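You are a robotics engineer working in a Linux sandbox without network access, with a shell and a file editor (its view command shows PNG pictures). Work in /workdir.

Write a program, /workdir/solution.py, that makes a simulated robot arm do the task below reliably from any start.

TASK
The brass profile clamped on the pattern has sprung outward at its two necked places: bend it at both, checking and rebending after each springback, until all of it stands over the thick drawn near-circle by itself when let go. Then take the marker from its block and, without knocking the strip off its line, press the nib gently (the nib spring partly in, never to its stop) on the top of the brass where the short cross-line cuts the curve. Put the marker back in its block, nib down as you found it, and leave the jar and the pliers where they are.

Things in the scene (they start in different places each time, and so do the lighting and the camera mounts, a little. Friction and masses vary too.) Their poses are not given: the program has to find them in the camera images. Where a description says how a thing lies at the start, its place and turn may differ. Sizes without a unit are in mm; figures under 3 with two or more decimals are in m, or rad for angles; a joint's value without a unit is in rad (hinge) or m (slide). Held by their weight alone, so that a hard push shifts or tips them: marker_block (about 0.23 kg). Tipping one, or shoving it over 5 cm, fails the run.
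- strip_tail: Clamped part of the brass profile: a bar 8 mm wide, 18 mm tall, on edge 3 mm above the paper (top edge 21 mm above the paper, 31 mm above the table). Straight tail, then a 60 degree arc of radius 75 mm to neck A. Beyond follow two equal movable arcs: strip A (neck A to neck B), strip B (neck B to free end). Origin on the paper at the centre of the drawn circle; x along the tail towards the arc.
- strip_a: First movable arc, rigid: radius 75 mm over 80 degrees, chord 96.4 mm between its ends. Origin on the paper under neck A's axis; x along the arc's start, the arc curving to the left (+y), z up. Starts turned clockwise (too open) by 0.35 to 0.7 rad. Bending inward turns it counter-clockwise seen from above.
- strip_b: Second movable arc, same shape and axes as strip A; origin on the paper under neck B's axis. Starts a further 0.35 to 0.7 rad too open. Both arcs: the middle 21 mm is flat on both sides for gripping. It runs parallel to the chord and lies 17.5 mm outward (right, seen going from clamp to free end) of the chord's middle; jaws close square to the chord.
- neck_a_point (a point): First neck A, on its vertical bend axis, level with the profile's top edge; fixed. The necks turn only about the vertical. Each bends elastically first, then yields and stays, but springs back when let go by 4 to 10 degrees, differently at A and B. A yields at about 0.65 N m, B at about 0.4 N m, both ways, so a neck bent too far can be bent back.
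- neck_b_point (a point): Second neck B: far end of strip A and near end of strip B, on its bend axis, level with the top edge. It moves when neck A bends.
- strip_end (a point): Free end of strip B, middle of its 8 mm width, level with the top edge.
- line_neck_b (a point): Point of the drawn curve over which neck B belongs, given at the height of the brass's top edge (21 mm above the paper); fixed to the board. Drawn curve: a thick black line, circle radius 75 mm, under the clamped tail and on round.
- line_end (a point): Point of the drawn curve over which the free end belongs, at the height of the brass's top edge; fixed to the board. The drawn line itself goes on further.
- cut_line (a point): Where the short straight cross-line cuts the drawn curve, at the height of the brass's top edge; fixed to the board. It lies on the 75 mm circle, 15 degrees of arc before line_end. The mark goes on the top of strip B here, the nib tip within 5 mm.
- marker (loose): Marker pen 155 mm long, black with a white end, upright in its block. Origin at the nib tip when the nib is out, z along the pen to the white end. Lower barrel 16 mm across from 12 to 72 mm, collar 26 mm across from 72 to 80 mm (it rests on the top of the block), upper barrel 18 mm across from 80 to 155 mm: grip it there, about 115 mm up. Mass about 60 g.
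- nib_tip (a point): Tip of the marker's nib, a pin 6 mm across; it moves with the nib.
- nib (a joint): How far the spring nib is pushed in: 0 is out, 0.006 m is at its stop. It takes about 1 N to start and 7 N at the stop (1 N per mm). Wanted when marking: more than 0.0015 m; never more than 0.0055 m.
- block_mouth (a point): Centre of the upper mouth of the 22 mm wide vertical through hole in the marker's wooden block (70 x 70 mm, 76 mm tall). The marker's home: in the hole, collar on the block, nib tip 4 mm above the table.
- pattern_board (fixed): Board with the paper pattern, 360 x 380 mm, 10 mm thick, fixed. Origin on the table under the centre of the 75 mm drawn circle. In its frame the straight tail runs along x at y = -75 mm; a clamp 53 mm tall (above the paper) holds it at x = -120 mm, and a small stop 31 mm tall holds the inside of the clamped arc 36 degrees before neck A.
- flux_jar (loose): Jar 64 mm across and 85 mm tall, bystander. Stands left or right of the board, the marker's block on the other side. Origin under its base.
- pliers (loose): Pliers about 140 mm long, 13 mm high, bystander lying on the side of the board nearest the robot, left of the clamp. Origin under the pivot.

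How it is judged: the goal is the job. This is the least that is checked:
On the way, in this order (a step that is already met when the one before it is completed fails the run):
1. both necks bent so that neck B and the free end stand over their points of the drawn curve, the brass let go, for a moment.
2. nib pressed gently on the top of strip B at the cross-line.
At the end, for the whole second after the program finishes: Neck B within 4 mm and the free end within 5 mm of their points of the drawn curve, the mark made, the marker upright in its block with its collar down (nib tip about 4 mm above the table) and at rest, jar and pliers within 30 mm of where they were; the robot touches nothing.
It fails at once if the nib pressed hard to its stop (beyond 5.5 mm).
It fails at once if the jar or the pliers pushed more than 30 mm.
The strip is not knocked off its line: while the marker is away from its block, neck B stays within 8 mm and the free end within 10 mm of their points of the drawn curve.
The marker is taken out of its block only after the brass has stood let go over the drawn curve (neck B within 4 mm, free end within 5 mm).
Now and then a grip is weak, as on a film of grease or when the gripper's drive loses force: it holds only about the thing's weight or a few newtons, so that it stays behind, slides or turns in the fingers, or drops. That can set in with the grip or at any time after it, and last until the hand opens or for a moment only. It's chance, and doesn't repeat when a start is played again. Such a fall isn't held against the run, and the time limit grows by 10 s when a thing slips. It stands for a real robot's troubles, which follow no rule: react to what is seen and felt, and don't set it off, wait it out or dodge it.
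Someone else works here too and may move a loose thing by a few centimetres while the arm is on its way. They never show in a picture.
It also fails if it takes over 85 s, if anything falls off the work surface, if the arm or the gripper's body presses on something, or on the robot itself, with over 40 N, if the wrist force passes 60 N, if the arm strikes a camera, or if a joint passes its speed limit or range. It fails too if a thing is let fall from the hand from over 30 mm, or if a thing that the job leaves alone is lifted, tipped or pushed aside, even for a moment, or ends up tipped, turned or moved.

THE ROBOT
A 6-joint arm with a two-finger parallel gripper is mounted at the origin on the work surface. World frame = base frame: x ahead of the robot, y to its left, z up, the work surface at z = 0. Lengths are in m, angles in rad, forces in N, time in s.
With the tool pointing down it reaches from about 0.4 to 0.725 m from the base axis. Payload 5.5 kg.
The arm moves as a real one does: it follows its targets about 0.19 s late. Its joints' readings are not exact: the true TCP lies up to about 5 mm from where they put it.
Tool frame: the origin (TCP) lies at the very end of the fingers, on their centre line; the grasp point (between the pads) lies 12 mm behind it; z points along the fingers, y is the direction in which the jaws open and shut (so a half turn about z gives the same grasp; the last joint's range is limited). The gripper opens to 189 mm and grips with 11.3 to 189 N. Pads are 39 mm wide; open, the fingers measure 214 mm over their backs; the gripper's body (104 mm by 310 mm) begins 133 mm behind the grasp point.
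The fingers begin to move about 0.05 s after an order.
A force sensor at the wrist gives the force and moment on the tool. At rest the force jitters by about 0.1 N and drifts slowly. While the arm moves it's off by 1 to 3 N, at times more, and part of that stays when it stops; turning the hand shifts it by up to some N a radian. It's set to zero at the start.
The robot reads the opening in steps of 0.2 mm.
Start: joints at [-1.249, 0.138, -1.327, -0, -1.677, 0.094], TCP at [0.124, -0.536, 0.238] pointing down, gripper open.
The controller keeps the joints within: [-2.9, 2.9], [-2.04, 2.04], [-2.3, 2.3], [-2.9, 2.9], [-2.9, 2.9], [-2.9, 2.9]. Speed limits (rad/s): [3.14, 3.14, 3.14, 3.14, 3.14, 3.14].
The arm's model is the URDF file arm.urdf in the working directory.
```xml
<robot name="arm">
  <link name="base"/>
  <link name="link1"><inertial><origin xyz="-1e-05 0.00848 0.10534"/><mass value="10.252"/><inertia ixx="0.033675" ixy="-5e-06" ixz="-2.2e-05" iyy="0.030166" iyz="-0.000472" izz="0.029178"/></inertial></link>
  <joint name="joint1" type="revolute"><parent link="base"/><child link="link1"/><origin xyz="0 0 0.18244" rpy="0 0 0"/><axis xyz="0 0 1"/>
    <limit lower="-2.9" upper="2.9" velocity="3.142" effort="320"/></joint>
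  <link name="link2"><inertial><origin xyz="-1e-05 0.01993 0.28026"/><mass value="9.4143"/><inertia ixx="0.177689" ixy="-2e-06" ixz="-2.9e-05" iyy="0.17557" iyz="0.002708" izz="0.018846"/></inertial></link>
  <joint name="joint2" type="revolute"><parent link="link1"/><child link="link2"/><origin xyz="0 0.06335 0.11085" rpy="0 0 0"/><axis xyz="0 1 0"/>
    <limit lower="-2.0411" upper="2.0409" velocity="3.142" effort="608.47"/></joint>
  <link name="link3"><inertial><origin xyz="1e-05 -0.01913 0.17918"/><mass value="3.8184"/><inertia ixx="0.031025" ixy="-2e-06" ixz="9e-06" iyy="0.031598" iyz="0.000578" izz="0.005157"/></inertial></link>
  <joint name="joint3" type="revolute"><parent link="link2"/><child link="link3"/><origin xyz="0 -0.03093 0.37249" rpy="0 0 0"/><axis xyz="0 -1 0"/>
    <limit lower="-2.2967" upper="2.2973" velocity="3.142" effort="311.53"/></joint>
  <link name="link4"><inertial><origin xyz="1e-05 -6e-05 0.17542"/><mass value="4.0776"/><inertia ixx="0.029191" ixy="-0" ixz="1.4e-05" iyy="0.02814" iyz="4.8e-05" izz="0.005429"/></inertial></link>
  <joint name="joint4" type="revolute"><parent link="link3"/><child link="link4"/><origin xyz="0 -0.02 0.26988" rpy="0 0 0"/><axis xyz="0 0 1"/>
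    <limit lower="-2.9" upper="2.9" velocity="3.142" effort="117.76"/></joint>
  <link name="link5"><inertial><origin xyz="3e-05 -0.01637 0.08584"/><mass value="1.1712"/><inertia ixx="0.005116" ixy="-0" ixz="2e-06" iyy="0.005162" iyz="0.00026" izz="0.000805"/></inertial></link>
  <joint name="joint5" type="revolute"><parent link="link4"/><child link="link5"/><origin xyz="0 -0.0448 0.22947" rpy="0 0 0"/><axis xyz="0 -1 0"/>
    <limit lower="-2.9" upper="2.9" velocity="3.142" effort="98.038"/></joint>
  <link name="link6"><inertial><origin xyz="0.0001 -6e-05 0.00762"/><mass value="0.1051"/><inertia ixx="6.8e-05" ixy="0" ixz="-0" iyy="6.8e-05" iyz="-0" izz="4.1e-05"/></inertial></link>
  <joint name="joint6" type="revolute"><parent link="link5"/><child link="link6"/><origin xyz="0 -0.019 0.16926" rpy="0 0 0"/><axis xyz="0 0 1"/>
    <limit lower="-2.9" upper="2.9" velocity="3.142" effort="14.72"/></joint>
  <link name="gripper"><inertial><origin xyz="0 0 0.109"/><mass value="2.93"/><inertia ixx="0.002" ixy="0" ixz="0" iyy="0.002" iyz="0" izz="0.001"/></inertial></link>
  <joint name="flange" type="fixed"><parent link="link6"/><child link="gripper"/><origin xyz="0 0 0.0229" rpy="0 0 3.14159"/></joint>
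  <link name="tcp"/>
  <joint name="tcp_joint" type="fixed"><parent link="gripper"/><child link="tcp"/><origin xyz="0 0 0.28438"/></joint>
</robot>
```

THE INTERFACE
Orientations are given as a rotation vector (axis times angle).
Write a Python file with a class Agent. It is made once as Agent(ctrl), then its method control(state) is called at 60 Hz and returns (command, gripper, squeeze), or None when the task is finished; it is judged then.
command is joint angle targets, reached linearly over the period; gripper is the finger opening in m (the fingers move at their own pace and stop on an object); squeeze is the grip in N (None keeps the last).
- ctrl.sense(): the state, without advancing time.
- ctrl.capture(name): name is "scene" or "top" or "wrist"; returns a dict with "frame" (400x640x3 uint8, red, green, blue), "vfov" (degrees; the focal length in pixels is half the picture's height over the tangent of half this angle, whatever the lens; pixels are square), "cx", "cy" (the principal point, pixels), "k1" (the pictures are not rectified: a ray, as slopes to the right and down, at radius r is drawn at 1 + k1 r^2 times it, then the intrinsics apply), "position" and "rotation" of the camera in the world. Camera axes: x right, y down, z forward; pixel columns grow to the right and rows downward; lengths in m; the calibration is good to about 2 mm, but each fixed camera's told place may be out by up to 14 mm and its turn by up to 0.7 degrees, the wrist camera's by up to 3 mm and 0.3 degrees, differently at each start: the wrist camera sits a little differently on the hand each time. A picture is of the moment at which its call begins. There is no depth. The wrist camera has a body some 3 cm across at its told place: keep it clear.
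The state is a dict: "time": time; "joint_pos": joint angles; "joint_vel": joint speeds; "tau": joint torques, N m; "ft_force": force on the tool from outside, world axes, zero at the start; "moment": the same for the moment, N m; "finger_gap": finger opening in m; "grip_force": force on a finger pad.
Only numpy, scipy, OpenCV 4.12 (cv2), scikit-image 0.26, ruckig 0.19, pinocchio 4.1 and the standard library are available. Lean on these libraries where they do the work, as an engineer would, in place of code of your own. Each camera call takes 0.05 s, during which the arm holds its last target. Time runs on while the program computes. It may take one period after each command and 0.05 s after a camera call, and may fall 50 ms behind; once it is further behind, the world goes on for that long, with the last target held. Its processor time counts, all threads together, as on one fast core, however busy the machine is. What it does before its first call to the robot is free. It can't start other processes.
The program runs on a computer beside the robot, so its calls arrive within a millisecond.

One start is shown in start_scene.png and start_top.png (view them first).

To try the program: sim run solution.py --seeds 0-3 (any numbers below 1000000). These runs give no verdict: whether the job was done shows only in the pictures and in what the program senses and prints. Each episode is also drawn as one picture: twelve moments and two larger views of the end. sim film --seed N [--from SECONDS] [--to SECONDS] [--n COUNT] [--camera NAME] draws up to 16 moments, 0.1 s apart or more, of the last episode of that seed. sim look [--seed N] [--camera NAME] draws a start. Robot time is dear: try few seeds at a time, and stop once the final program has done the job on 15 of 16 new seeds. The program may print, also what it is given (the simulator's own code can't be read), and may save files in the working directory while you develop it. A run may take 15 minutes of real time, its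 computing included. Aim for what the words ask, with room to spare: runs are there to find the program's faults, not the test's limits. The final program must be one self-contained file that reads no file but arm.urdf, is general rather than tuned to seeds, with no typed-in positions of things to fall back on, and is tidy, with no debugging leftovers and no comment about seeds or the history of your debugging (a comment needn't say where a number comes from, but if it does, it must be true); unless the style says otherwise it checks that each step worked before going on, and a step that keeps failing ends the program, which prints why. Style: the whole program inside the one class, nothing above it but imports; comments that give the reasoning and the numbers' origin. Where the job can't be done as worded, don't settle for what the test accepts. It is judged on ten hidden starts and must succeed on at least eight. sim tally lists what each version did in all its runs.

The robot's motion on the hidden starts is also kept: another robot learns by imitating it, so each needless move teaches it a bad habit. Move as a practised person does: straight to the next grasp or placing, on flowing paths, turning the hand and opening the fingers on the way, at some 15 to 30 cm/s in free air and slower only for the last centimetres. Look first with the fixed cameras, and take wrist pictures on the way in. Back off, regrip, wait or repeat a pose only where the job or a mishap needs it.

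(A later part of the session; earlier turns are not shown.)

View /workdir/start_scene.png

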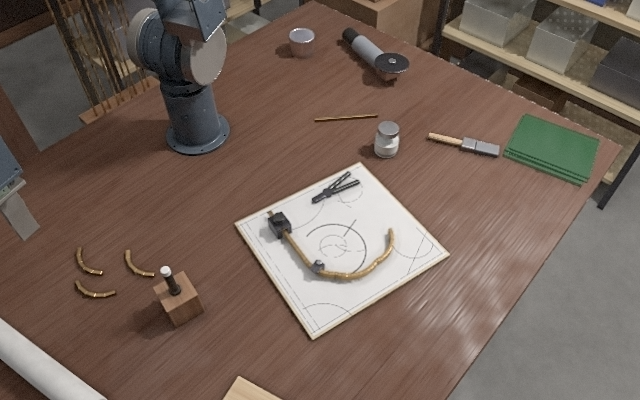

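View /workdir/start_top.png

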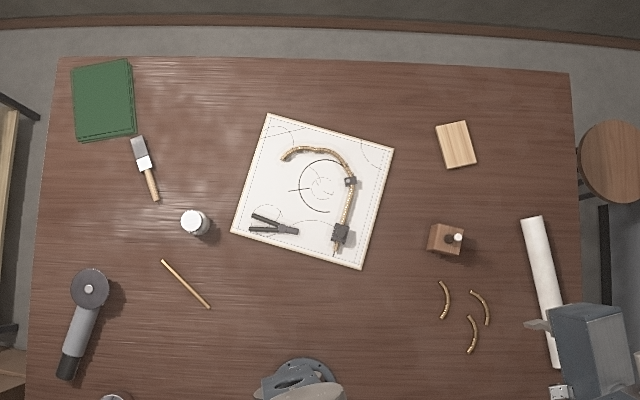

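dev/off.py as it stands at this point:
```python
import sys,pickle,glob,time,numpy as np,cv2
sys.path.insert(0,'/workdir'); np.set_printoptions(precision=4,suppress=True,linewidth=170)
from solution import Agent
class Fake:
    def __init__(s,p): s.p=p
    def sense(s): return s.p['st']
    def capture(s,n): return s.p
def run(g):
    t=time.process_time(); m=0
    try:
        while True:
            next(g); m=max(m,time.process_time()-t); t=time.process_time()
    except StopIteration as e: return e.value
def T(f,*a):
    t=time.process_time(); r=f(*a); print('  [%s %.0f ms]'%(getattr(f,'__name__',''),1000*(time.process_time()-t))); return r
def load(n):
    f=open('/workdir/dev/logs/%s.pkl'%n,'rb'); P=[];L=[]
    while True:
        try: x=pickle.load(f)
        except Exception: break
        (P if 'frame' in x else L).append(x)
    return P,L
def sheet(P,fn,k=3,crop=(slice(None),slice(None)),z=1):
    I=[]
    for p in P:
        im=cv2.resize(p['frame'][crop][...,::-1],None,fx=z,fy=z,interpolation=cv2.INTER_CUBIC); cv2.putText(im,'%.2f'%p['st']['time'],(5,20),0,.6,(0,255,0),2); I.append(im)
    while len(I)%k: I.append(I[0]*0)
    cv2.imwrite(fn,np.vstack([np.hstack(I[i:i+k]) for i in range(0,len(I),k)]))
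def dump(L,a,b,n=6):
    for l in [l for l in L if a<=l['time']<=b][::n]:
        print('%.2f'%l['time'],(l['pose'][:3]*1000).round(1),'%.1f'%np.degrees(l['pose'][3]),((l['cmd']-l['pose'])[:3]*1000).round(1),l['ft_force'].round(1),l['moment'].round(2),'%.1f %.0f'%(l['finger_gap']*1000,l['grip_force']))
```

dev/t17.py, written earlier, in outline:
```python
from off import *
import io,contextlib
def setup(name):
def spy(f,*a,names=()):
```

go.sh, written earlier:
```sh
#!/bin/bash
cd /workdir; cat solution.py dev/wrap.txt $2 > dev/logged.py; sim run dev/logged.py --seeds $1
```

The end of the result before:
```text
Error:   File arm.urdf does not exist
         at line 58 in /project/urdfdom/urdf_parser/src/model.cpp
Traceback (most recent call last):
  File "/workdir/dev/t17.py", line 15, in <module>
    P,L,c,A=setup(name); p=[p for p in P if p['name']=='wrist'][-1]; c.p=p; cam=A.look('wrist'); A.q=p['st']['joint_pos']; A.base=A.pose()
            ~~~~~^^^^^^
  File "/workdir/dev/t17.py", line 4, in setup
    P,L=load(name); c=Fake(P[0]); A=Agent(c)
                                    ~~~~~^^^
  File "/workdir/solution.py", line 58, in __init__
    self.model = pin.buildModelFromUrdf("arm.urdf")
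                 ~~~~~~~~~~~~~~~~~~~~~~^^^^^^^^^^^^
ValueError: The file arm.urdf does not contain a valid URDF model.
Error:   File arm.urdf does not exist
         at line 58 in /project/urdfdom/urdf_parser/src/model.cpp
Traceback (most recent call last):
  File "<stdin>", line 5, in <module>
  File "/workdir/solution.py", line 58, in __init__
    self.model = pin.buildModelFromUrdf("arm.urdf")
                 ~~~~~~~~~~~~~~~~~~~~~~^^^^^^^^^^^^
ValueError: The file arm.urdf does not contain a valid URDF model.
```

```bash
cd /workdir && rmdir dev/pics; python dev/t17.py; PYTHONPATH=dev python - <<'E'
from off import *
from t17 import spy
import os
for n in sorted(os.listdir('dev/logs')):
    P,L=load(n[:4]); c=Fake(P[0]); A=Agent(c)
    top=A.look('top'); A.board=A.find_board(top)
    r,o=spy(A.find_pen,top,A.board[:2],(.27,.57),.003,names=('score',)); s=o['score'].copy(); i,j=np.unravel_index(s.argmax(),s.shape); m=s.max(); s[max(0,i-8):i+9,max(0,j-8):j+9]=0
    print(n,r,m,s.max())
E
```

```text
1406 (array([ 0.4884, -0.0267,  0.0339]), array([ 0.0086, -0.9824,  0.1867])) [np.float32(0.42), np.float32(0.6)] 0.5936147570610046
   in block None 0.0
  [plan_pick_up 87 ms]
   plan (array([ 0.4881,  0.0013,  0.0225, -1.5621, -0.7114]), np.float64(-2.470971303684892))
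9040 (array([0.5453, 0.0164, 0.0323]), array([-0.2241, -0.9506, -0.2149])) [np.float32(0.48), np.float32(0.66)] 0.592860758304596
   in block None 0.005265794
  [plan_pick_up 85 ms]
   plan (array([ 0.5507,  0.0397,  0.0315, -1.8023, -0.307 ]), np.float64(-2.655776651398296))
2377 (array([0.4461, 0.1795, 0.0237]), array([ 0.4437, -0.8948,  0.0499])) [np.float32(0.38), np.float32(0.55)] 0.5966827273368835
   in block None 0.0044687977
  [plan_pick_up 81 ms]
   plan (array([ 0.4341,  0.2038,  0.0161, -1.1105, -0.5736]), np.float64(-1.181161674557457))
4547 (array([0.4267, 0.172 , 0.0237]), array([-0.0963,  0.9941,  0.0499])) [np.float32(0.49), np.float32(0.35)] 0.5566896200180054
   in block None 0.010770313
  [plan_pick_up 87 ms]
   plan (array([ 0.4293,  0.1451,  0.0161,  1.6673, -0.5736]), np.float64(2.673133764913434))
0201 None [np.float32(0.1), np.float32(0.02)] 0.1965121626853943
   in block [0.4559 0.3522] 0.7608302
3590 None [np.float32(0.32), np.float32(0.33)] 0.39877980947494507
   in block [0.5156 0.2936] 0.3262452
Traceback (most recent call last):
  File "<stdin>", line 1, in <module>
  File "/workdir/dev/off.py", line 1, in <module>
    import sys,pickle,glob,time,numpy as np,cv2
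ModuleNotFoundError: No module named 'cv2'
```

```bash
cd /workdir && cat > dev/t18.py <<'E'
from off import *
from t17 import spy
import os
for n in sorted(os.listdir('dev/logs')):
    P,L=load(n[:4]); c=Fake(P[0]); A=Agent(c)
    top=A.look('top'); A.board=A.find_board(top)
    r,o=spy(A.find_pen,top,A.board[:2],(.27,.57),.003,names=('score',)); s=o['score'].copy(); i,j=np.unravel_index(s.argmax(),s.shape); m=s.max(); s[max(0,i-8):i+9,max(0,j-8):j+9]=0
    print(n,r,m,s.max())
E
python dev/t18.py; dev/go.sh 10-12
```

```text
0201.pkl [0.4599 0.3502] 0.45819208 0.10661992
1406.pkl [ 0.4973 -0.3057] 0.6476699 0.04933691
2377.pkl [0.4305 0.392 ] 0.5998939 0.10343833
3590.pkl [0.5356 0.2996] 0.45918673 0.055964667
4547.pkl [0.4085 0.383 ] 0.44785827 0.09727474
7305.pkl [ 0.4575 -0.39  ] 0.47914508 0.0523997
8410.pkl [0.4705 0.34  ] 0.48498282 0.116905704
9040.pkl [ 0.4796 -0.4344] 0.61319894 0.037312295
seed 10: ran (55.09 s, 0.12 s of it while the program computed)
  peaks (forces smoothed over 0.04 s; joint_speed as a share of its limit): {'wrist_N': 23.54, 'joint_speed': 0.34}
  printed:
    LOG 5645
      7.9 s  let go: neck B 2.1 mm and the end 8.2 mm off
     10.9 s  let go: neck B 0.1 mm and the end 2.2 mm off
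     21.5 s  the nib does not take up the press
     35.8 s  the nib does not take up the press
     48.8 s  marked with 3.6 N
     53.8 s  finished
seed 11: ran (27.24 s, 0.09 s of it while the program computed)
  peaks (forces smoothed over 0.04 s; joint_speed as a share of its limit): {'wrist_N': 25.46, 'joint_speed': 0.4}
  printed:
    LOG 0758
      8.0 s  let go: neck B 2.2 mm and the end 10.5 mm off
     11.2 s  let go: neck B 1.6 mm and the end 1.6 mm off
     20.7 s  marked with 3.6 N
     25.9 s  finished
seed 12: ran (26.46 s, 0.14 s of it while the program computed)
  peaks (forces smoothed over 0.04 s; joint_speed as a share of its limit): {'wrist_N': 32.17, 'joint_speed': 0.35}
  printed:
    LOG 2424
      8.1 s  let go: neck B 1.6 mm and the end 8.4 mm off
     11.1 s  let go: neck B 0.3 mm and the end 0.6 mm off
     20.2 s  marked with 3.7 N
     25.2 s  finished
seed 10 drawn, picture: /workdir/pics/film_24_10.png
seed 11 drawn, picture: /workdir/pics/film_24_11.png
seed 12 drawn, picture: /workdir/pics/film_24_12.png
3 run
```

```bash
cd /workdir && cat > dev/t19.py <<'E'
from off import *
P,L=load(sys.argv[1]); dump(L,float(sys.argv[2]),float(sys.argv[3]),int(sys.argv[4]))
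print([round(p['st']['time'],2) for p in P])
E
python dev/t19.py 5645 17.5 22.5 5; python dev/t19.py 5645 32.5 36.5 6;  python dev/t19.py 5645 46 49.5 6
```

View /workdir/pics/film_24_10.png

```text
17.54 [507.9  19.2 203.8] 8.8 [ -0.5  -2.9 -21.5] [ 0.4 -1.  -0.1] [-0.16  0.01  0.01] 17.5 21
17.62 [507.9  17.5 196.5] 8.8 [ -0.5  -1.3 -24.5] [-0.7 -0.7  0.8] [-0.08  0.05  0.03] 17.5 21
17.71 [507.9  16.9 186. ] 8.9 [ -0.5  -0.7 -21.6] [-0.5 -0.7 -1.2] [-0.05  0.02  0.01] 17.5 21
17.79 [507.6  16.6 175.8] 8.9 [ -0.4  -0.5 -18. ] [ 0.1 -0.  -1.5] [-0.02  0.03  0.02] 17.5 21
17.88 [507.4  16.5 167.3] 8.9 [ -0.4  -0.5 -16.7] [ 0.3 -0.3 -1.6] [-0.02  0.04  0.02] 17.5 21
17.96 [507.2  16.3 159.6] 8.9 [ -0.5  -0.4 -15.5] [ 0.6 -0.4 -0.7] [-0.02  0.03  0.02] 17.5 21
18.04 [507.   16.2 152.5] 8.9 [ -0.4  -0.3 -11.6] [ 0.5 -0.4 -1.4] [-0.02  0.04  0.01] 17.5 21
18.12 [506.7  16.1 146.7] 8.9 [-0.2 -0.2 -7.1] [ 0.2 -0.5 -1.7] [-0.02  0.05  0.01] 17.5 21
18.21 [506.6  16.  143. ] 8.9 [ 0.  -0.1 -4.4] [ 0.6 -0.7 -1.5] [-0.02  0.04  0.01] 17.5 21
18.29 [506.6  15.9 140.8] 8.9 [ 0.  -0.  -3.2] [-0.1 -0.3 -1.1] [-0.03  0.03  0.  ] 17.5 21
18.38 [506.6  15.9 139.4] 8.9 [-0.  -0.  -2.7] [ 0.  -0.4 -0.9] [-0.02  0.04  0.01] 17.5 21
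18.46 [506.6  15.9 138.2] 8.9 [-0.  -0.  -2.5] [-0.2 -0.5 -0.9] [-0.02  0.03  0.  ] 17.5 21
18.54 [506.6  15.9 137.2] 8.9 [-0.1  0.  -2.5] [ 0.  -0.5 -0.9] [-0.01  0.03  0.01] 17.5 21
18.62 [506.6  15.9 136.2] 8.9 [-0.   0.  -2.4] [ 0.1 -0.3 -1. ] [-0.01  0.02  0.  ] 17.5 21
18.71 [506.6  15.9 135.2] 8.9 [-0.   0.  -2.4] [ 0.1 -0.2 -0.9] [-0.03  0.04  0.01] 17.5 21
18.79 [506.6  15.9 134.2] 8.9 [-0.  -0.  -2.4] [-0.1 -0.3 -1. ] [-0.03  0.03  0.01] 17.5 21
18.88 [506.6  15.9 133.2] 8.9 [-0.  -0.  -2.4] [ 0.2 -0.1 -0.8] [-0.02  0.04  0.  ] 17.5 21
18.96 [506.6  15.9 132.2] 8.9 [-0.   0.  -2.4] [ 0.1 -0.4 -0.9] [-0.03  0.03  0.01] 17.5 21
19.04 [506.6  15.9 131.2] 8.9 [-0.  -0.  -2.4] [ 0.1 -0.2 -1. ] [-0.03  0.03  0.02] 17.5 21
19.12 [506.6  15.9 130.2] 8.9 [-0.  -0.  -2.3] [-0.  -0.1 -0.4] [0.01 0.05 0.01] 17.5 21
19.21 [506.6  15.9 129.3] 8.9 [-0.  -0.  -2.2] [-0.2 -0.2  0.3] [0.04 0.07 0.01] 17.5 21
19.29 [506.6  15.9 128.3] 8.9 [-0.  -0.  -1.9] [-0.2  0.1  0.9] [0.05 0.08 0.01] 17.5 21
19.38 [506.7  15.9 127.6] 8.9 [-0.1 -0.  -1.7] [ 0.1 -0.1  1. ] [0.06 0.08 0.01] 17.5 21
19.46 [506.7  15.9 126.9] 8.9 [-0.1 -0.  -1.4] [ 0.2 -0.1  1.7] [0.07 0.07 0.01] 17.5 21
19.54 [506.7  15.9 126.3] 8.9 [-0.1 -0.  -1.1] [-0.1 -0.1  1.9] [0.08 0.07 0.02] 17.5 21
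19.62 [506.6  15.9 125.8] 8.9 [-0.1 -0.  -0.9] [-0.1 -0.1  1.9] [0.07 0.05 0.02] 17.5 21
19.71 [506.7  15.9 125.4] 8.9 [-0.1 -0.  -0.8] [0.  0.1 2. ] [0.07 0.04 0.01] 17.5 21
19.79 [506.6  15.9 125.1] 8.9 [-0.   0.  -0.7] [-0.1 -0.2  2.1] [0.06 0.04 0.  ] 17.5 21
19.88 [506.6  15.9 124.8] 8.9 [-0.   0.  -0.7] [-0.1  0.   2.1] [0.06 0.04 0.  ] 17.5 21
19.96 [506.6  15.9 124.5] 8.9 [-0.   0.  -0.6] [-0.  -0.3  2. ] [ 0.06  0.04 -0.  ] 17.5 21
20.04 [506.6  15.9 124.2] 8.9 [-0.   0.  -0.6] [-0.1 -0.1  1.9] [0.07 0.03 0.01] 17.5 21
20.12 [506.6  15.9 124. ] 8.9 [-0.   0.  -0.6] [0.  0.1 1.9] [0.06 0.04 0.01] 17.5 21
20.21 [506.6  15.9 123.7] 8.9 [-0.  -0.  -0.7] [ 0.  -0.1  2.1] [0.07 0.04 0.01] 17.5 21
20.29 [506.6  15.9 123.4] 8.9 [-0.   0.  -0.6] [ 0.  -0.1  2. ] [0.06 0.04 0.  ] 17.5 21
20.38 [506.6  15.9 123.2] 8.9 [-0.   0.  -0.6] [ 0.  -0.2  1.9] [0.07 0.04 0.01] 17.5 21
20.46 [506.6  15.9 122.9] 8.9 [-0.   0.  -0.6] [-0.  -0.2  2.2] [ 0.06  0.05 -0.  ] 17.5 21
20.54 [506.6  15.9 122.6] 8.9 [-0.  -0.  -0.6] [-0.  -0.   2.1] [0.07 0.04 0.02] 17.5 21
20.62 [506.6  15.9 122.4] 8.9 [ 0.   0.  -0.5] [ 0.  -0.2  2.1] [0.07 0.04 0.01] 17.5 21
20.71 [506.6  15.9 122.2] 8.9 [-0.   0.  -0.6] [ 0.1 -0.2  2. ] [0.06 0.04 0.01] 17.5 21
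20.79 [506.6  15.9 121.9] 8.9 [ 0.   0.  -0.6] [ 0.  -0.3  2.1] [0.07 0.05 0.02] 17.5 21
20.88 [506.6  15.9 121.7] 8.9 [-0.   0.  -0.6] [ 0.  -0.3  2. ] [0.07 0.03 0.02] 17.5 21
20.96 [506.6  15.9 121.5] 8.9 [ 0.   0.  -0.6] [ 0.1 -0.1  2.1] [0.07 0.04 0.01] 17.5 21
21.04 [506.6  15.9 121.2] 8.9 [ 0.   0.  -0.6] [ 0.1 -0.2  2. ] [0.06 0.05 0.02] 17.5 21
21.12 [506.6  15.9 121. ] 8.9 [-0.  -0.  -0.6] [-0.1 -0.1  2.2] [0.07 0.04 0.01] 17.5 21
21.21 [506.6  15.9 120.7] 8.9 [-0.   0.  -0.6] [ 0.  -0.2  2. ] [0.06 0.03 0.01] 17.5 21
21.29 [506.6  15.9 120.5] 8.9 [-0.  -0.  -0.6] [ 0.  -0.1  2.1] [0.08 0.04 0.02] 17.5 21
21.38 [506.6  15.9 120.2] 8.9 [-0.  -0.  -0.6] [-0.  -0.3  2. ] [0.06 0.04 0.01] 17.5 21
21.46 [506.6  15.9 120. ] 8.9 [-0.   0.  -0.6] [0.2 0.  1.9] [0.07 0.05 0.03] 17.5 21
21.54 [506.6  15.9 119.7] 8.9 [ 0.  -0.   0.5] [ 0.2 -0.   1.7] [0.05 0.04 0.02] 17.5 21
21.62 [506.6  15.9 119.7] 8.9 [ 0.  -0.   3.4] [ 0.  -0.1  1.9] [0.05 0.03 0.01] 17.5 21
21.71 [506.6  15.9 119.7] 8.9 [ 0.   0.  10.9] [ 0.  -0.2  2. ] [0.05 0.03 0.  ] 17.5 21
21.79 [504.6  15.6 120.1] 8.9 [ 2.   0.3 22.9] [-0.5 -0.2 -2.8] [-0.    0.1   0.02] 17.5 21
21.88 [503.3  15.4 132.4] 8.9 [ 3.3  0.6 36.4] [-0.7 -0.8 -4.1] [-0.04  0.11  0.01] 17.5 21
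22.01 [504.6  15.6 145.6] 8.9 [ 1.6  2.4 38.1] [ 0.7 -0.9 -3.7] [-0.01 -0.04  0.02] 17.5 21
22.09 [505.3  15.7 161.2] 8.9 [ 0.1  8.9 33.3] [-0.1 -0.4 -0.3] [-0.02 -0.01  0.02] 17.5 21
22.18 [505.3  17.4 175.8] 8.8 [-1.4 18.5 24.5] [ 1.1 -2.5  0.7] [-0.24 -0.02  0.01] 17.5 21
22.26 [504.7  23.5 187.1] 8.7 [-3.1 28.5 14.8] [ 0.6 -3.   0.9] [-0.3  -0.01  0.  ] 17.5 21
22.34 [503.7  34.5 194.6] 8.7 [-4.8 38.   7.4] [ 0.7 -2.7  1.9] [-0.3  -0.02  0.02] 17.5 21
22.43 [501.9  49.9 198.3] 8.8 [-6.1 44.8  3.6] [ 0.4 -1.7 -0.4] [-0.23 -0.01  0.01] 17.5 21
[0.0, 0.17, 3.42, 7.81, 10.84, 12.72, 13.28, 14.06, 14.78, 15.39, 17.12, 17.48, 21.88, 23.48, 23.93, 28.02, 28.31, 29.23, 29.84, 31.59, 31.94, 36.16, 37.76, 38.21, 42.29, 42.58, 43.51, 44.12, 45.88, 46.23, 49.16, 50.77, 51.23, 53.62]
32.51 [506.1  15.5 151.5] 8.9 [ -0.1   0.3 -11.3] [ 0.2 -0.1 -1.7] [-0.03  0.03  0.01] 17.5 20
32.61 [505.9  15.5 145.1] 8.9 [-0.   0.3 -6.2] [-0.2 -0.5 -1.6] [-0.02  0.03  0.01] 17.5 20
32.71 [505.9  15.5 141.4] 8.9 [ 0.   0.3 -3.8] [ 0.2 -0.2 -1.6] [-0.02  0.03  0.01] 17.5 20
32.81 [506.   15.5 139.4] 8.9 [-0.   0.3 -2.9] [ 0.2 -0.5 -1.1] [-0.02  0.03  0.02] 17.5 20
32.91 [506.   15.5 137.9] 8.9 [-0.1  0.3 -2.6] [ 0.4 -0.5 -0.7] [-0.02  0.03  0.01] 17.5 20
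33.01 [506.   15.5 136.7] 8.9 [-0.1  0.3 -2.5] [ 0.1 -0.4 -0.9] [-0.03  0.03  0.01] 17.5 20
33.11 [506.   15.5 135.5] 8.9 [-0.1  0.3 -2.5] [-0.1 -0.2 -0.9] [-0.02  0.04  0.01] 17.5 20
33.21 [506.   15.5 134.3] 8.9 [-0.1  0.3 -2.5] [ 0.1 -0.3 -0.9] [-0.02  0.04  0.  ] 17.5 20
33.31 [506.   15.5 133.1] 8.9 [-0.1  0.3 -2.5] [ 0.  -0.1 -0.9] [-0.02  0.03  0.01] 17.5 20
33.41 [506.   15.5 131.9] 8.9 [-0.1  0.3 -2.4] [-0.  -0.2 -0.9] [-0.03  0.03  0.01] 17.5 20
33.51 [506.   15.5 130.7] 8.9 [-0.1  0.3 -2.4] [ 0.  -0.3 -0.8] [-0.01  0.04  0.02] 17.5 20
33.61 [506.   15.5 129.6] 8.9 [-0.1  0.3 -2.3] [ 0.  -0.2  0.5] [0.04 0.07 0.01] 17.5 20
33.71 [506.   15.5 128.5] 8.9 [-0.1  0.3 -2. ] [ 0.  -0.1  0.8] [0.05 0.08 0.02] 17.5 20
33.81 [506.   15.5 127.5] 8.9 [-0.1  0.3 -1.7] [-0.  -0.2  1.2] [0.06 0.07 0.01] 17.5 20
33.91 [506.   15.5 126.7] 8.9 [-0.1  0.3 -1.4] [ 0.2 -0.1  1.6] [0.07 0.06 0.02] 17.5 20
34.01 [506.   15.5 126. ] 8.9 [-0.1  0.3 -1.2] [ 0.3 -0.2  1.9] [0.06 0.06 0.01] 17.5 20
34.11 [506.   15.5 125.4] 8.9 [-0.1  0.3 -1. ] [ 0.2 -0.2  2.2] [0.05 0.05 0.  ] 17.5 20
34.21 [506.   15.5 125. ] 8.9 [-0.1  0.3 -0.8] [-0.1 -0.   2.3] [0.05 0.04 0.01] 17.5 20
34.31 [506.   15.5 124.6] 8.9 [-0.1  0.3 -0.7] [ 0.  -0.2  2.1] [0.05 0.04 0.01] 17.5 20
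34.41 [506.   15.5 124.2] 8.9 [-0.1  0.3 -0.7] [ 0.  -0.3  2.2] [0.05 0.04 0.01] 17.5 20
34.51 [506.   15.5 123.9] 8.9 [-0.1  0.3 -0.7] [ 0.  -0.3  2.1] [0.05 0.04 0.03] 17.5 20
34.61 [506.   15.5 123.6] 8.9 [-0.   0.3 -0.7] [ 0.1 -0.1  1.9] [0.06 0.04 0.02] 17.5 20
34.71 [506.   15.5 123.2] 8.9 [-0.   0.3 -0.7] [-0.  -0.1  2. ] [0.06 0.03 0.01] 17.5 20
34.81 [506.   15.5 122.9] 8.9 [-0.1  0.3 -0.8] [ 0.2 -0.5  2. ] [-0.01  0.02  0.01] 17.5 20
34.91 [505.9  15.9 122.5] 8.9 [ 0.  -0.1 -0.7] [ 0.1 -0.3  1.9] [-0.01  0.03  0.01] 17.5 20
35.01 [505.9  15.9 122.2] 8.9 [ 0.  -0.1 -0.7] [ 0.1 -0.3  2.2] [-0.04  0.01  0.01] 17.5 20
35.11 [505.9  15.9 121.8] 8.9 [ 0.  -0.1 -0.7] [-0.  -0.6  1.8] [-0.03  0.03  0.01] 17.5 20
35.21 [505.9  15.9 121.5] 8.9 [ 0.  -0.1 -0.7] [-0.  -0.5  2.1] [-0.03  0.03  0.01] 17.5 20
35.31 [505.9  15.9 121.1] 8.9 [ 0.  -0.1 -0.7] [ 0.1 -0.5  2. ] [-0.02  0.03  0.  ] 17.5 20
35.41 [505.9  15.9 120.8] 8.9 [ 0.  -0.1 -0.7] [ 0.  -0.3  1.9] [-0.03  0.02  0.01] 17.5 20
35.51 [505.9  15.9 120.4] 8.9 [ 0.  -0.1 -0.7] [ 0.1 -0.2  2. ] [-0.03  0.03  0.01] 17.5 20
35.61 [505.9  15.9 120.1] 8.9 [ 0.  -0.1 -0.7] [ 0.3 -0.5  2.1] [-0.04  0.02  0.03] 17.5 20
35.71 [505.9  15.9 119.7] 8.9 [ 0.  -0.1 -0.7] [ 0.1 -0.5  2. ] [-0.03  0.03  0.02] 17.5 20
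35.81 [505.9  15.9 119.4] 8.9 [-0.   0.   0.3] [ 0.2 -0.4  1.9] [-0.04  0.03  0.01] 17.5 20
35.91 [505.9  15.9 119.3] 8.9 [0.  0.  3.4] [ 0.2 -0.4  1.9] [-0.03  0.02  0.  ] 17.5 20
36.01 [505.9  15.9 119.4] 8.9 [ 0.  0. 13.] [ 0.9 -0.3  1.9] [-0.02 -0.09  0.02] 17.5 20
36.11 [502.7  15.5 121.2] 8.9 [ 3.2  0.4 27.5] [-0.9 -0.4 -1.9] [-0.11  0.16  0.01] 17.5 20
36.26 [503.4  15.6 139.9] 8.9 [ 2.4  1.3 37.9] [-0.3 -0.3 -0.1] [-0.03 -0.02  0.01] 17.5 20
36.36 [504.5  15.7 157.7] 8.8 [ 0.4  7.2 34.7] [ 0.7  0.1 -0.8] [-0.01 -0.02  0.01] 17.5 20
36.46 [504.6  17.5 175.5] 8.7 [-1.6 18.4 24.5] [ 1.  -2.6  0. ] [-0.25 -0.02  0.  ] 17.5 20
[0.0, 0.17, 3.42, 7.81, 10.84, 12.72, 13.28, 14.06, 14.78, 15.39, 17.12, 17.48, 21.88, 23.48, 23.93, 28.02, 28.31, 29.23, 29.84, 31.59, 31.94, 36.16, 37.76, 38.21, 42.29, 42.58, 43.51, 44.12, 45.88, 46.23, 49.16, 50.77, 51.23, 53.62]
46.01 [501.9  45.8 207.9] 8.9 [  3.6 -27.   -3.1] [-0.1 -0.2 -0.2] [-0.09  0.03  0.  ] 17.3 40
46.11 [503.2  30.2 207.9] 8.9 [  2.7 -14.5  -6.1] [-0.1 -2.9 -1.5] [-0.31  0.07  0.  ] 17.3 40
46.21 [505.7  21.1 207.4] 8.9 [  0.3  -5.6 -15. ] [-0.1 -2.3  1.5] [-0.23  0.06  0.01] 17.3 40
46.36 [506.7  16.5 197.5] 8.9 [ -0.7  -1.  -24.6] [ 0.  -0.9  1.8] [-0.09  0.06  0.01] 17.3 40
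46.46 [506.6  15.8 185.1] 8.9 [ -0.6  -0.2 -21.8] [ 0.2 -0.4 -1. ] [-0.04  0.02  0.01] 17.3 40
46.56 [506.2  15.5 173. ] 8.9 [ -0.3   0.1 -17.8] [ 0.1 -0.3 -1.6] [-0.03  0.04  0.01] 17.3 40
46.66 [506.1  15.5 163.1] 9.0 [ -0.2   0.3 -16.3] [ 0.3 -0.5 -1. ] [-0.03  0.04  0.02] 17.3 40
46.76 [506.1  15.4 154.3] 8.9 [ -0.2   0.3 -13.1] [ 0.2 -0.8 -0.9] [-0.02  0.03  0.01] 17.3 40
46.86 [505.9  15.4 146.9] 9.0 [-0.   0.4 -7.7] [ 0.2 -0.5 -1.4] [-0.03  0.03  0.01] 17.3 40
46.96 [505.9  15.4 142.4] 9.0 [ 0.   0.4 -4.4] [ 0.5 -0.5 -1.7] [-0.02  0.02  0.02] 17.3 40
47.06 [505.9  15.4 139.9] 9.0 [-0.   0.4 -3.1] [ 0.2 -0.5 -1.1] [-0.01  0.04  0.01] 17.3 40
47.16 [506.   15.4 138.3] 9.0 [-0.1  0.4 -2.7] [ 0.2 -0.2 -0.9] [-0.03  0.03  0.01] 17.3 40
47.26 [506.   15.4 137. ] 9.0 [-0.1  0.3 -2.5] [-0.  -0.  -0.6] [-0.02  0.03  0.  ] 17.3 40
47.36 [506.   15.4 135.8] 9.0 [-0.1  0.3 -2.4] [ 0.1 -0.2 -0.6] [-0.02  0.04  0.01] 17.3 40
47.46 [506.   15.4 134.6] 9.0 [-0.1  0.4 -2.5] [-0.3 -0.3 -0.7] [-0.03  0.03  0.  ] 17.3 40
47.56 [506.   15.4 133.4] 9.0 [-0.1  0.3 -2.5] [ 0.3 -0.2 -0.8] [-0.03  0.04  0.01] 17.3 40
47.66 [506.   15.4 132.2] 9.0 [-0.1  0.4 -2.5] [-0.1 -0.3 -0.6] [-0.03  0.03  0.01] 17.3 40
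47.76 [506.   15.4 131. ] 9.0 [-0.1  0.3 -2.4] [ 0.1 -0.5 -0.6] [-0.02  0.04  0.02] 17.3 40
47.86 [506.   15.4 129.9] 9.0 [-0.1  0.3 -2.4] [ 0.  -0.3  0.1] [0.02 0.08 0.01] 17.3 40
47.96 [506.   15.4 128.7] 9.0 [-0.1  0.3 -2.1] [-0.3 -0.1  0.8] [0.08 0.11 0.01] 17.3 40
48.06 [506.   15.4 127.7] 9.0 [-0.1  0.3 -1.8] [-0.3 -0.1  0.9] [0.11 0.14 0.01] 17.3 40
48.16 [506.   15.5 126.8] 9.0 [-0.1  0.3 -1.6] [-0.5 -0.1  1.6] [0.14 0.15 0.01] 17.3 40
48.26 [506.   15.4 126.1] 9.0 [-0.1  0.4 -1.3] [-0.   0.1  2.1] [0.15 0.18 0.01] 17.3 40
48.36 [506.   15.5 125.4] 9.0 [-0.1  0.3 -1. ] [-0.3  0.2  2.1] [0.16 0.18 0.  ] 17.3 40
48.46 [506.   15.4 124.9] 9.0 [-0.1  0.3 -0.8] [-0.4  0.4  2.6] [0.19 0.2  0.01] 17.3 40
48.56 [506.   15.4 124.5] 9.0 [-0.1  0.4 -0.6] [-0.5  0.4  2.9] [ 0.19  0.2  -0.  ] 17.3 40
48.66 [506.   15.4 124.2] 9.0 [-0.1  0.3 -0.5] [-0.5  0.   2.8] [0.2  0.21 0.01] 17.3 40
48.76 [506.   15.4 124. ] 9.0 [-0.1  0.3 -0.4] [-0.4  0.2  2.9] [0.21 0.21 0.01] 17.3 40
48.86 [506.   15.6 123.8] 9.0 [-0.1  0.2  0.7] [-0.2  0.1  2.7] [0.12 0.15 0.01] 17.3 40
48.96 [505.9  15.8 123.8] 8.9 [-0.  -0.   6.9] [-0.1 -0.2  3. ] [0.05 0.11 0.01] 17.3 40
49.06 [505.   15.7 123.8] 8.9 [ 0.9  0.1 20. ] [ 0.9 -0.4  0.7] [-0.16 -0.25  0.01] 17.3 40
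49.16 [502.6  15.4 136. ] 8.9 [ 3.3  0.5 35.8] [ 0.3 -0.5 -3.1] [ 0.   -0.07  0.  ] 17.3 40
49.31 [504.   15.6 151.8] 8.9 [ 1.4  3.3 36.5] [ 0.8 -1.1 -2.9] [-0.01 -0.04  0.02] 17.3 40
49.41 [504.6  15.9 169.9] 8.8 [-0.5 12.5 28.3] [ 0.5 -2.2  0.4] [-0.22 -0.04  0.01] 17.3 40
[0.0, 0.17, 3.42, 7.81, 10.84, 12.72, 13.28, 14.06, 14.78, 15.39, 17.12, 17.48, 21.88, 23.48, 23.93, 28.02, 28.31, 29.23, 29.84, 31.59, 31.94, 36.16, 37.76, 38.21, 42.29, 42.58, 43.51, 44.12, 45.88, 46.23, 49.16, 50.77, 51.23, 53.62]
```

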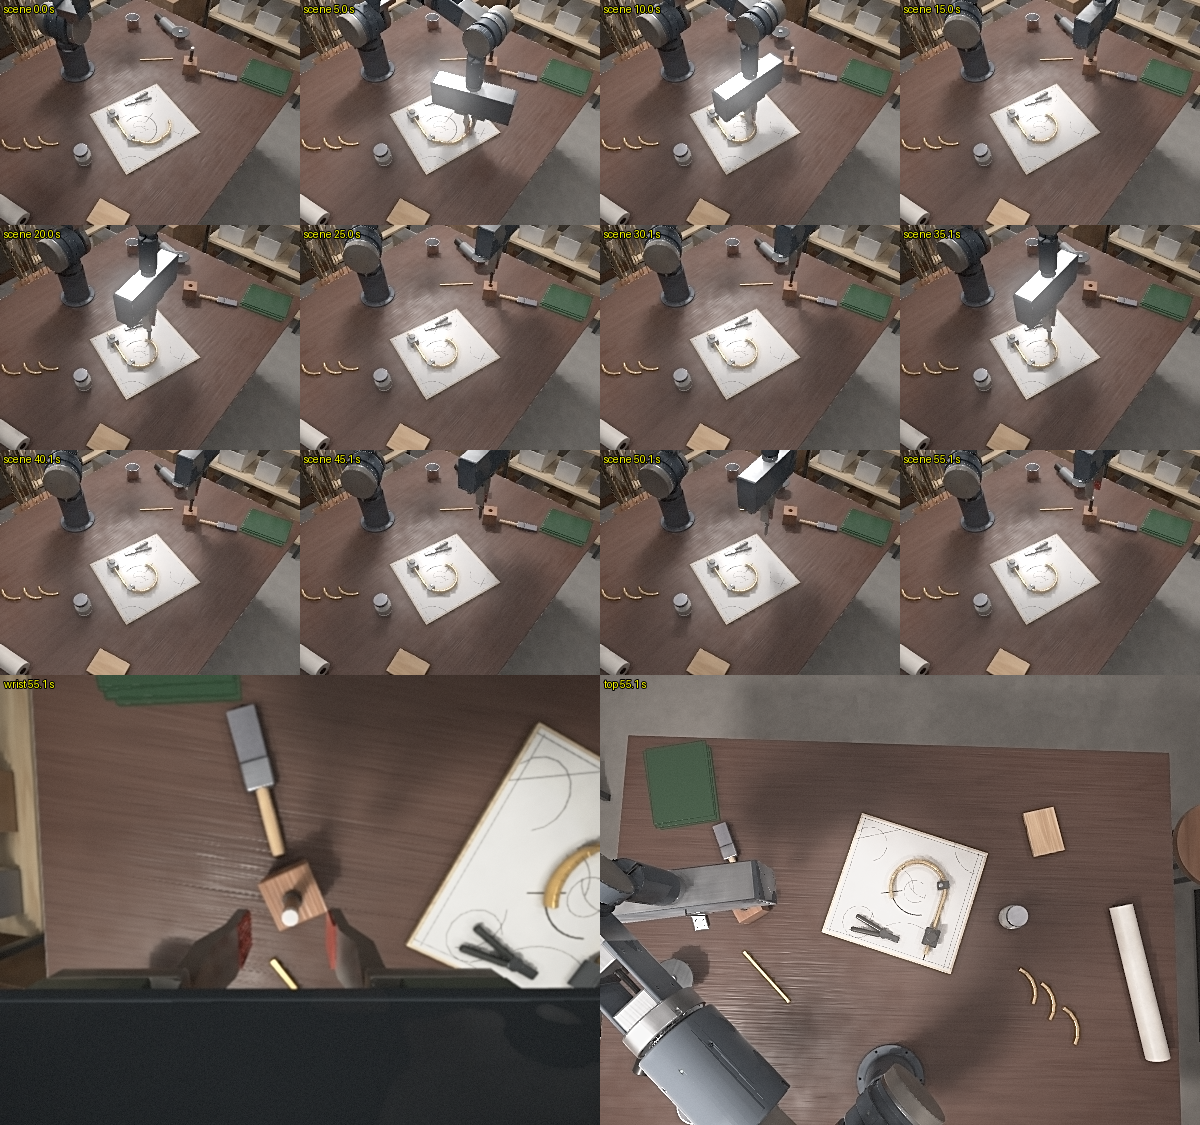

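```bash
cd /workdir && cat > dev/t20.py <<'E'
from off import *
P,L=load(sys.argv[1]); last=None
for l in L:
    k=(round(l['finger_gap']*1000/2),round(l['grip_force']/3),l['gap'])
    if k!=last and (l['grip_force']>0 or last is None or last[1]>0): print('%.2f gap %.1f force %.1f asked %.3f z %.1f'%(l['time'],l['finger_gap']*1000,l['grip_force'],l['gap'],l['pose'][2]*1000), l['ft_force'].round(1))
    last=k
E
python dev/t20.py 5645; echo; python dev/t20.py 0758
```

```text
0.00 gap 188.6 force 0.0 asked 0.060 z 238.0 [0. 0. 0.]
4.74 gap 9.3 force 57.3 asked 0.000 z 16.2 [ 0.3 -1.1 -0.5]
4.76 gap 9.5 force 64.9 asked 0.000 z 16.2 [1.8 2.6 1.2]
5.11 gap 9.5 force 67.5 asked 0.000 z 15.4 [3.2 2.5 3.5]
7.46 gap 9.5 force 68.3 asked 0.056 z 12.7 [2.4 6.  8.5]
7.53 gap 10.7 force 1.9 asked 0.056 z 12.6 [1.9 1.  3.9]
7.54 gap 13.0 force 0.0 asked 0.056 z 12.5 [-0.3 -1.2  0.6]
8.46 gap 12.0 force 1.7 asked 0.000 z 15.6 [-0.2 -0.5 -0.2]
8.47 gap 9.5 force 74.4 asked 0.000 z 15.6 [ 0.8 -2.6  0.5]
8.49 gap 9.5 force 70.4 asked 0.000 z 15.6 [-0.7 -2.2  0.7]
10.01 gap 9.5 force 70.6 asked 0.000 z 16.8 [ 2.6 21.6  0. ]
10.21 gap 9.5 force 70.5 asked 0.000 z 15.9 [ 2.3 21.   1.4]
10.49 gap 9.5 force 69.6 asked 0.056 z 15.8 [ 1.2 11.5  0.9]
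10.56 gap 10.7 force 2.0 asked 0.056 z 15.8 [0.2 2.9 0.6]
10.57 gap 13.0 force 0.0 asked 0.056 z 15.8 [ 0.7 -3.6  0.2]
14.69 gap 18.0 force 1.4 asked 0.000 z 106.0 [0.  0.1 0.7]
14.71 gap 17.3 force 40.0 asked 0.000 z 105.9 [ 0.9  0.5 -0.3]
14.89 gap 17.3 force 32.8 asked 0.000 z 105.9 [-0.2 -0.7  0.8]
14.91 gap 17.5 force 26.1 asked 0.000 z 105.9 [ 0.3 -0.1  2.6]
14.93 gap 17.5 force 23.4 asked 0.000 z 105.7 [0.1 0.5 2.3]
14.94 gap 17.5 force 22.1 asked 0.000 z 105.6 [-0.1  0.7  2.2]
27.57 gap 17.5 force 20.0 asked 0.070 z 98.6 [-0.  -0.3 -1.3]
27.64 gap 18.6 force 0.0 asked 0.070 z 97.9 [ 0.1 -0.6  0.2]
29.14 gap 18.0 force 0.9 asked 0.000 z 104.8 [ 0.9 -2.8  1.3]
29.16 gap 17.3 force 40.0 asked 0.000 z 104.8 [ 0.6 -0.3 -0.8]
29.34 gap 17.3 force 32.3 asked 0.000 z 104.8 [ 0.1 -0.7  0.1]
29.36 gap 17.5 force 25.3 asked 0.000 z 104.9 [-0.5 -0.7 -0.3]
29.38 gap 17.5 force 22.5 asked 0.000 z 104.9 [-0.3 -0.5 -0.7]
41.86 gap 17.5 force 20.0 asked 0.070 z 98.9 [-0.1 -0.5 -1.6]
41.92 gap 18.6 force 0.0 asked 0.070 z 98.2 [-0.1 -0.9 -0.2]
43.42 gap 18.0 force 1.2 asked 0.000 z 104.8 [ 0.8 -3.5  0.9]
43.44 gap 17.3 force 40.0 asked 0.000 z 104.8 [ 0.6 -0.3 -0.6]
51.34 gap 17.5 force 19.8 asked 0.000 z 202.0 [-0.2 -0.2 -0.8]
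52.59 gap 17.5 force 20.0 asked 0.070 z 106.4 [ 0.2 -0.2 -1.1]
52.66 gap 18.6 force 0.0 asked 0.070 z 105.6 [ 0.3 -0.5 -0.3]

0.00 gap 188.6 force 0.0 asked 0.060 z 238.0 [0. 0. 0.]
4.72 gap 9.5 force 58.5 asked 0.000 z 15.6 [ 0.1 -0.7 -0.8]
4.74 gap 9.5 force 63.8 asked 0.000 z 15.7 [1.7 4.4 0.7]
4.76 gap 9.5 force 65.8 asked 0.000 z 15.6 [3.1 0.9 0.4]
7.04 gap 9.5 force 67.7 asked 0.000 z 14.1 [ 3.  18.6  6.3]
7.51 gap 9.5 force 68.7 asked 0.056 z 11.9 [ 2.3 19.3  9.2]
7.58 gap 10.9 force 5.7 asked 0.056 z 11.9 [1.1 5.6 6. ]
7.59 gap 13.0 force 0.0 asked 0.056 z 11.7 [ 0.3 -5.1  0.3]
8.59 gap 12.0 force 0.5 asked 0.000 z 17.1 [ 0.3  0.5 -0.2]
8.61 gap 9.5 force 74.0 asked 0.000 z 17.1 [1.4 6.5 1.5]
8.62 gap 9.5 force 69.4 asked 0.000 z 17.1 [0.8 7.1 2.1]
8.66 gap 9.5 force 67.3 asked 0.000 z 17.1 [0.9 6.4 1.5]
9.41 gap 9.5 force 67.5 asked 0.000 z 20.0 [ 2.6 -1.  -8.1]
10.72 gap 9.5 force 68.5 asked 0.056 z 18.4 [-0.2 16.6 -1. ]
10.79 gap 10.7 force 2.3 asked 0.056 z 18.4 [-1.3  3.2 -0.5]
10.81 gap 13.0 force 0.0 asked 0.056 z 18.4 [ 1.1 -4.4 -0. ]
15.22 gap 18.0 force 1.0 asked 0.000 z 107.1 [0.3 0.1 0.8]
15.24 gap 17.3 force 39.9 asked 0.000 z 107.1 [ 0.2 -0.1  0.7]
23.51 gap 17.5 force 19.8 asked 0.000 z 204.6 [ 0.1  0.3 -0.8]
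24.76 gap 17.5 force 20.0 asked 0.070 z 109.5 [ 0.   0.1 -0.9]
24.82 gap 18.6 force 0.0 asked 0.070 z 108.5 [ 0.1 -0.1 -0.2]
```

```bash
cd /workdir && python dev/t19.py 2424 4.5 11.3 8; cat > dev/t21.py <<'E'
from off import *
P,L=load(sys.argv[1]); t=np.array([l['time'] for l in L]); p=np.array([l['pose'] for l in L]); g=np.array([l['finger_gap'] for l in L])
T=np.arange(0,t[-1],.25); X=np.stack([np.interp(T,t,p[:,i]) for i in range(3)],1); v=np.linalg.norm(np.diff(X,axis=0),axis=1)/.25
for i in range(0,len(v),16): print('%5.1f'%T[i],' '.join('%3.0f'%(100*x) for x in v[i:i+16]))
E
python dev/t21.py 2424
```

```text
4.51 [646.8  70.8  31.1] -67.4 [ -0.2  -0.8 -12.3] [ 0.  -0.4 -0.5] [-0.03  0.02 -0.  ] 59.9 0
4.64 [646.5  70.2  22.2] -67.5 [ 0.1 -0.3 -3.7] [-0.2  0.1 -1.2] [-0.04  0.02 -0.  ] 59.9 0
4.78 [646.6  70.   19.4] -67.5 [ 0.  -0.1 -1. ] [ 0.1  0.2 -0.1] [-0.02  0.01  0.  ] 59.9 0
4.91 [646.7  70.   18.8] -67.5 [-0.1 -0.  -0.3] [-0. -0.  0.] [-0.04  0.03 -0.01] 36.9 0
5.04 [647.6  70.2  18.7] -67.4 [-1.  -0.2 -0.2] [8.7 3.3 0.9] [ 1.49 -1.97  0.31] 9.3 66
5.17 [647.7  70.2  18.5] -67.4 [-0.  -0.3  0. ] [3.8 5.8 2. ] [ 1.62 -1.22  0.3 ] 9.3 66
5.31 [647.4  70.2  17.7] -67.5 [-2.7  1.3  0.8] [ 7.  10.6  4.1] [ 3.02 -2.21  0.49] 9.3 66
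5.44 [646.9  70.1  17. ] -66.9 [-9.1  4.3  1.6] [ 8.2 11.5  4.7] [ 3.35 -2.47  0.49] 9.3 66
5.58 [642.5  71.6  16.4] -64.8 [-15.7   5.8   2.3] [8.8 9.6 6.2] [ 2.56 -2.6   0.48] 9.3 66
5.71 [633.7  73.8  16.5] -60.5 [-19.7   5.    2.3] [9.3 4.4 5.1] [ 1.05 -2.77  0.43] 9.3 66
5.84 [621.9  75.6  16.6] -54.4 [-21.5   3.1   2.2] [8.  2.7 5.7] [ 0.57 -2.28  0.25] 9.3 66
5.97 [608.4  76.1  16.6] -47.0 [-21.4   0.5   2.3] [5.2 2.5 5.1] [ 0.38 -1.64  0.01] 9.3 66
6.11 [594.7  74.8  16.6] -39.0 [-20.2  -2.2   2.4] [3.5 1.9 5.9] [ 0.45 -1.09 -0.21] 9.3 66
6.24 [581.4  72.1  16.7] -30.7 [-18.1  -4.6   2.4] [ 1.9 -1.2  5. ] [-0.87 -0.84 -0.4 ] 9.3 67
6.38 [568.5  68.4  16.5] -22.6 [-12.5  -6.9   2.6] [  1.  -12.2   3.4] [-3.99 -0.56 -0.84] 9.3 68
6.51 [559.6  63.3  16.6] -15.3 [-6.  -5.8  2.6] [  1.1 -10.1   3.8] [-3.08 -0.72 -0.76] 9.3 68
6.64 [555.1  59.2  16.7] -10.2 [-1.8 -3.6  2.5] [ 2.1 -3.3  4.6] [-1.07 -0.79 -0.49] 9.3 68
6.78 [553.6  56.8  16.9] -7.6 [-0.1 -2.   2.4] [2.4 2.8 4.6] [ 0.73 -0.85 -0.2 ] 9.3 68
6.91 [553.4  55.7  17.7] -6.5 [ 0.3 -1.   1.7] [2.2 5.8 3. ] [ 1.59 -0.72 -0.09] 9.3 68
7.04 [553.5  55.4  18. ] -6.3 [ 1.2 -0.1  1.3] [2.5 7.3 1.7] [ 2.13 -0.68 -0.01] 9.3 67
7.17 [553.5  55.4  18. ] -6.7 [5.7 2.6 1.1] [ 2.3 12.   2.5] [ 3.63 -0.81  0.28] 9.3 67
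7.31 [554.6  56.7  16.7] -9.2 [9.9 4.6 2.1] [ 2.4 24.6  6.2] [ 7.51 -1.14  0.98] 9.5 68
7.44 [560.   59.4  16.5] -12.8 [8.9 4.5 2. ] [ 2.5 23.8  7.2] [ 7.25 -0.9   0.97] 9.5 68
7.58 [565.1  62.   16.2] -16.2 [4.7 2.5 2.3] [ 2.2 21.   7.3] [ 6.17 -0.67  0.82] 9.5 68
7.71 [567.5  63.2  16. ] -17.8 [2.3 1.3 2.5] [ 2.  19.5  7.5] [ 5.67 -0.6   0.76] 9.5 68
7.84 [566.   62.8  15.2] -18.5 [3.7 1.7 3.3] [-0.5 -1.9 -1.1] [-0.23  0.04  0.  ] 32.6 0
7.97 [567.5  63.1  16.4] -18.7 [2.3 1.4 2.1] [ 0.1 -0.4  0.3] [-0.06 -0.01  0.  ] 54.3 0
8.16 [569.   63.8  17.7] -18.7 [0.8 0.7 0.8] [-0.2  0.  -0. ] [-0.01  0.01 -0.  ] 55.9 0
8.29 [569.3  64.5  18. ] -18.7 [0.  0.2 0.3] [ 0.  -0.2  0.1] [-0.02  0.01  0.01] 38.8 0
8.43 [569.4  64.6  18.1] -19.2 [-0.2  0.1  0.2] [-0.1 -0.3  0.2] [-0.06  0.02 -0.01] 35.3 0
8.56 [569.4  64.7  18.1] -19.7 [-0.2 -0.   0.2] [-0.2 -0.   0.1] [-0.02  0.02 -0.  ] 34.9 0
8.69 [569.4  64.9  18.1] -19.8 [-0.2 -0.2  0.2] [0.2 5.2 1.1] [ 1.87 -0.11  0.3 ] 9.3 74
8.82 [569.4  65.   18.1] -19.8 [-0.  -0.1  0.2] [0.2 3.4 0.4] [ 0.94 -0.08  0.16] 9.3 67
8.96 [569.4  65.   18.2] -19.8 [-2.1 -0.8  0.2] [0.2 3.4 0.5] [ 0.97 -0.12  0.16] 9.3 67
9.09 [569.6  64.8  18.7] -19.1 [-7.8 -2.7 -0.4] [-2.  -5.2 -3.4] [-1.54  0.65 -0.32] 9.3 66
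9.22 [566.1  63.3  19.8] -16.5 [-11.3  -5.6  -1.5] [ -0.1 -10.   -5.2] [-2.81  0.34 -0.55] 9.3 66
9.36 [559.3  60.4  20. ] -12.2 [-8.5 -7.1 -1.7] [ 1.5 -8.5 -6. ] [-2.44 -0.4  -0.52] 9.3 67
9.49 [554.7  56.6  20.1] -7.6 [-5.1 -5.5 -2. ] [ 2.5 -3.4 -5. ] [-0.93 -0.5  -0.45] 9.3 67
9.62 [552.3  54.1  20.1] -4.7 [-3.3 -4.1 -2. ] [ 2.6  1.4 -4.6] [ 0.6  -0.48 -0.28] 9.3 67
9.76 [551.2  52.4  19.7] -3.2 [-2.4 -2.9 -1.7] [ 2.4  9.7 -3.2] [ 3.2  -0.56  0.15] 9.3 67
9.89 [550.8  51.7  19.7] -2.5 [-2.  -2.  -1.7] [ 2.5 11.7 -2.7] [ 3.76 -0.57  0.24] 9.3 67
10.03 [550.6  51.5  19.7] -2.2 [-0.5 -0.9 -1.6] [ 2.7 11.2 -2.7] [ 3.55 -0.6   0.22] 9.3 67
10.16 [550.6  51.6  19.7] -2.8 [ 4.4  2.4 -1.5] [ 2.4 18.1 -1.1] [ 5.6  -0.66  0.6 ] 9.5 67
10.29 [552.2  53.4  18.5] -5.6 [ 8.2  4.3 -0.3] [ 2.6 25.3  1.4] [ 7.86 -0.86  1.06] 9.5 69
10.43 [558.1  56.6  18.5] -9.3 [ 7.2  4.4 -0.2] [ 1.1 21.6  1.6] [ 6.59 -0.48  0.89] 9.5 68
10.56 [562.9  59.5  18.4] -12.9 [ 3.8  2.5 -0.1] [ 1.2 17.1  1.7] [ 5.18 -0.27  0.7 ] 9.5 68
10.69 [565.2  60.9  18.4] -14.8 [ 1.5  1.  -0. ] [ 0.9 14.9  1.7] [ 4.53 -0.17  0.64] 9.3 68
10.82 [565.   60.9  18.1] -15.5 [1.7 1.1 0.3] [-0.7  1.4 -0.1] [0.22 0.11 0.02] 27.9 0
10.96 [565.7  61.   18.2] -15.7 [0.9 0.9 0.1] [-0.2  0.1  0.2] [ 0.    0.01 -0.  ] 53.5 0
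11.14 [566.4  61.1  18.3] -15.8 [0.2 0.8 0. ] [ 0.  -0.2  0.1] [-0.02  0.01  0.01] 55.9 0
11.28 [566.6  61.2  18.4] -15.9 [0.  0.8 3.1] [-0.3 -0.1 -0.3] [-0.01  0.01  0.  ] 56.1 0
[0.0, 0.19, 3.67, 8.03, 11.03, 12.82, 13.38, 14.29, 15.01, 15.62, 17.26, 17.61, 20.59, 22.09, 22.54, 24.99]
  0.0   0   0  11  24  27  27  27  27  27  27  27  27  27  28  29  23
  4.0  13  11   5   0   0   1   6  10  10   9   4   1   0   4   2   0
  8.0   1   0   0   0   2   5   2   0   1   5   2   0   0   3  18  27
 12.0  28  27  27  26  26  14   2   7  13  10   2   0   0   5  17  14
 16.0  13  25  27  27  29  17   7  12   9   3   1   1   1   1   1   0
 20.0   0   1  12  16  20  26  27  27  24  14   2   0  10  12  11   5
 24.0   0   1  13  15
```

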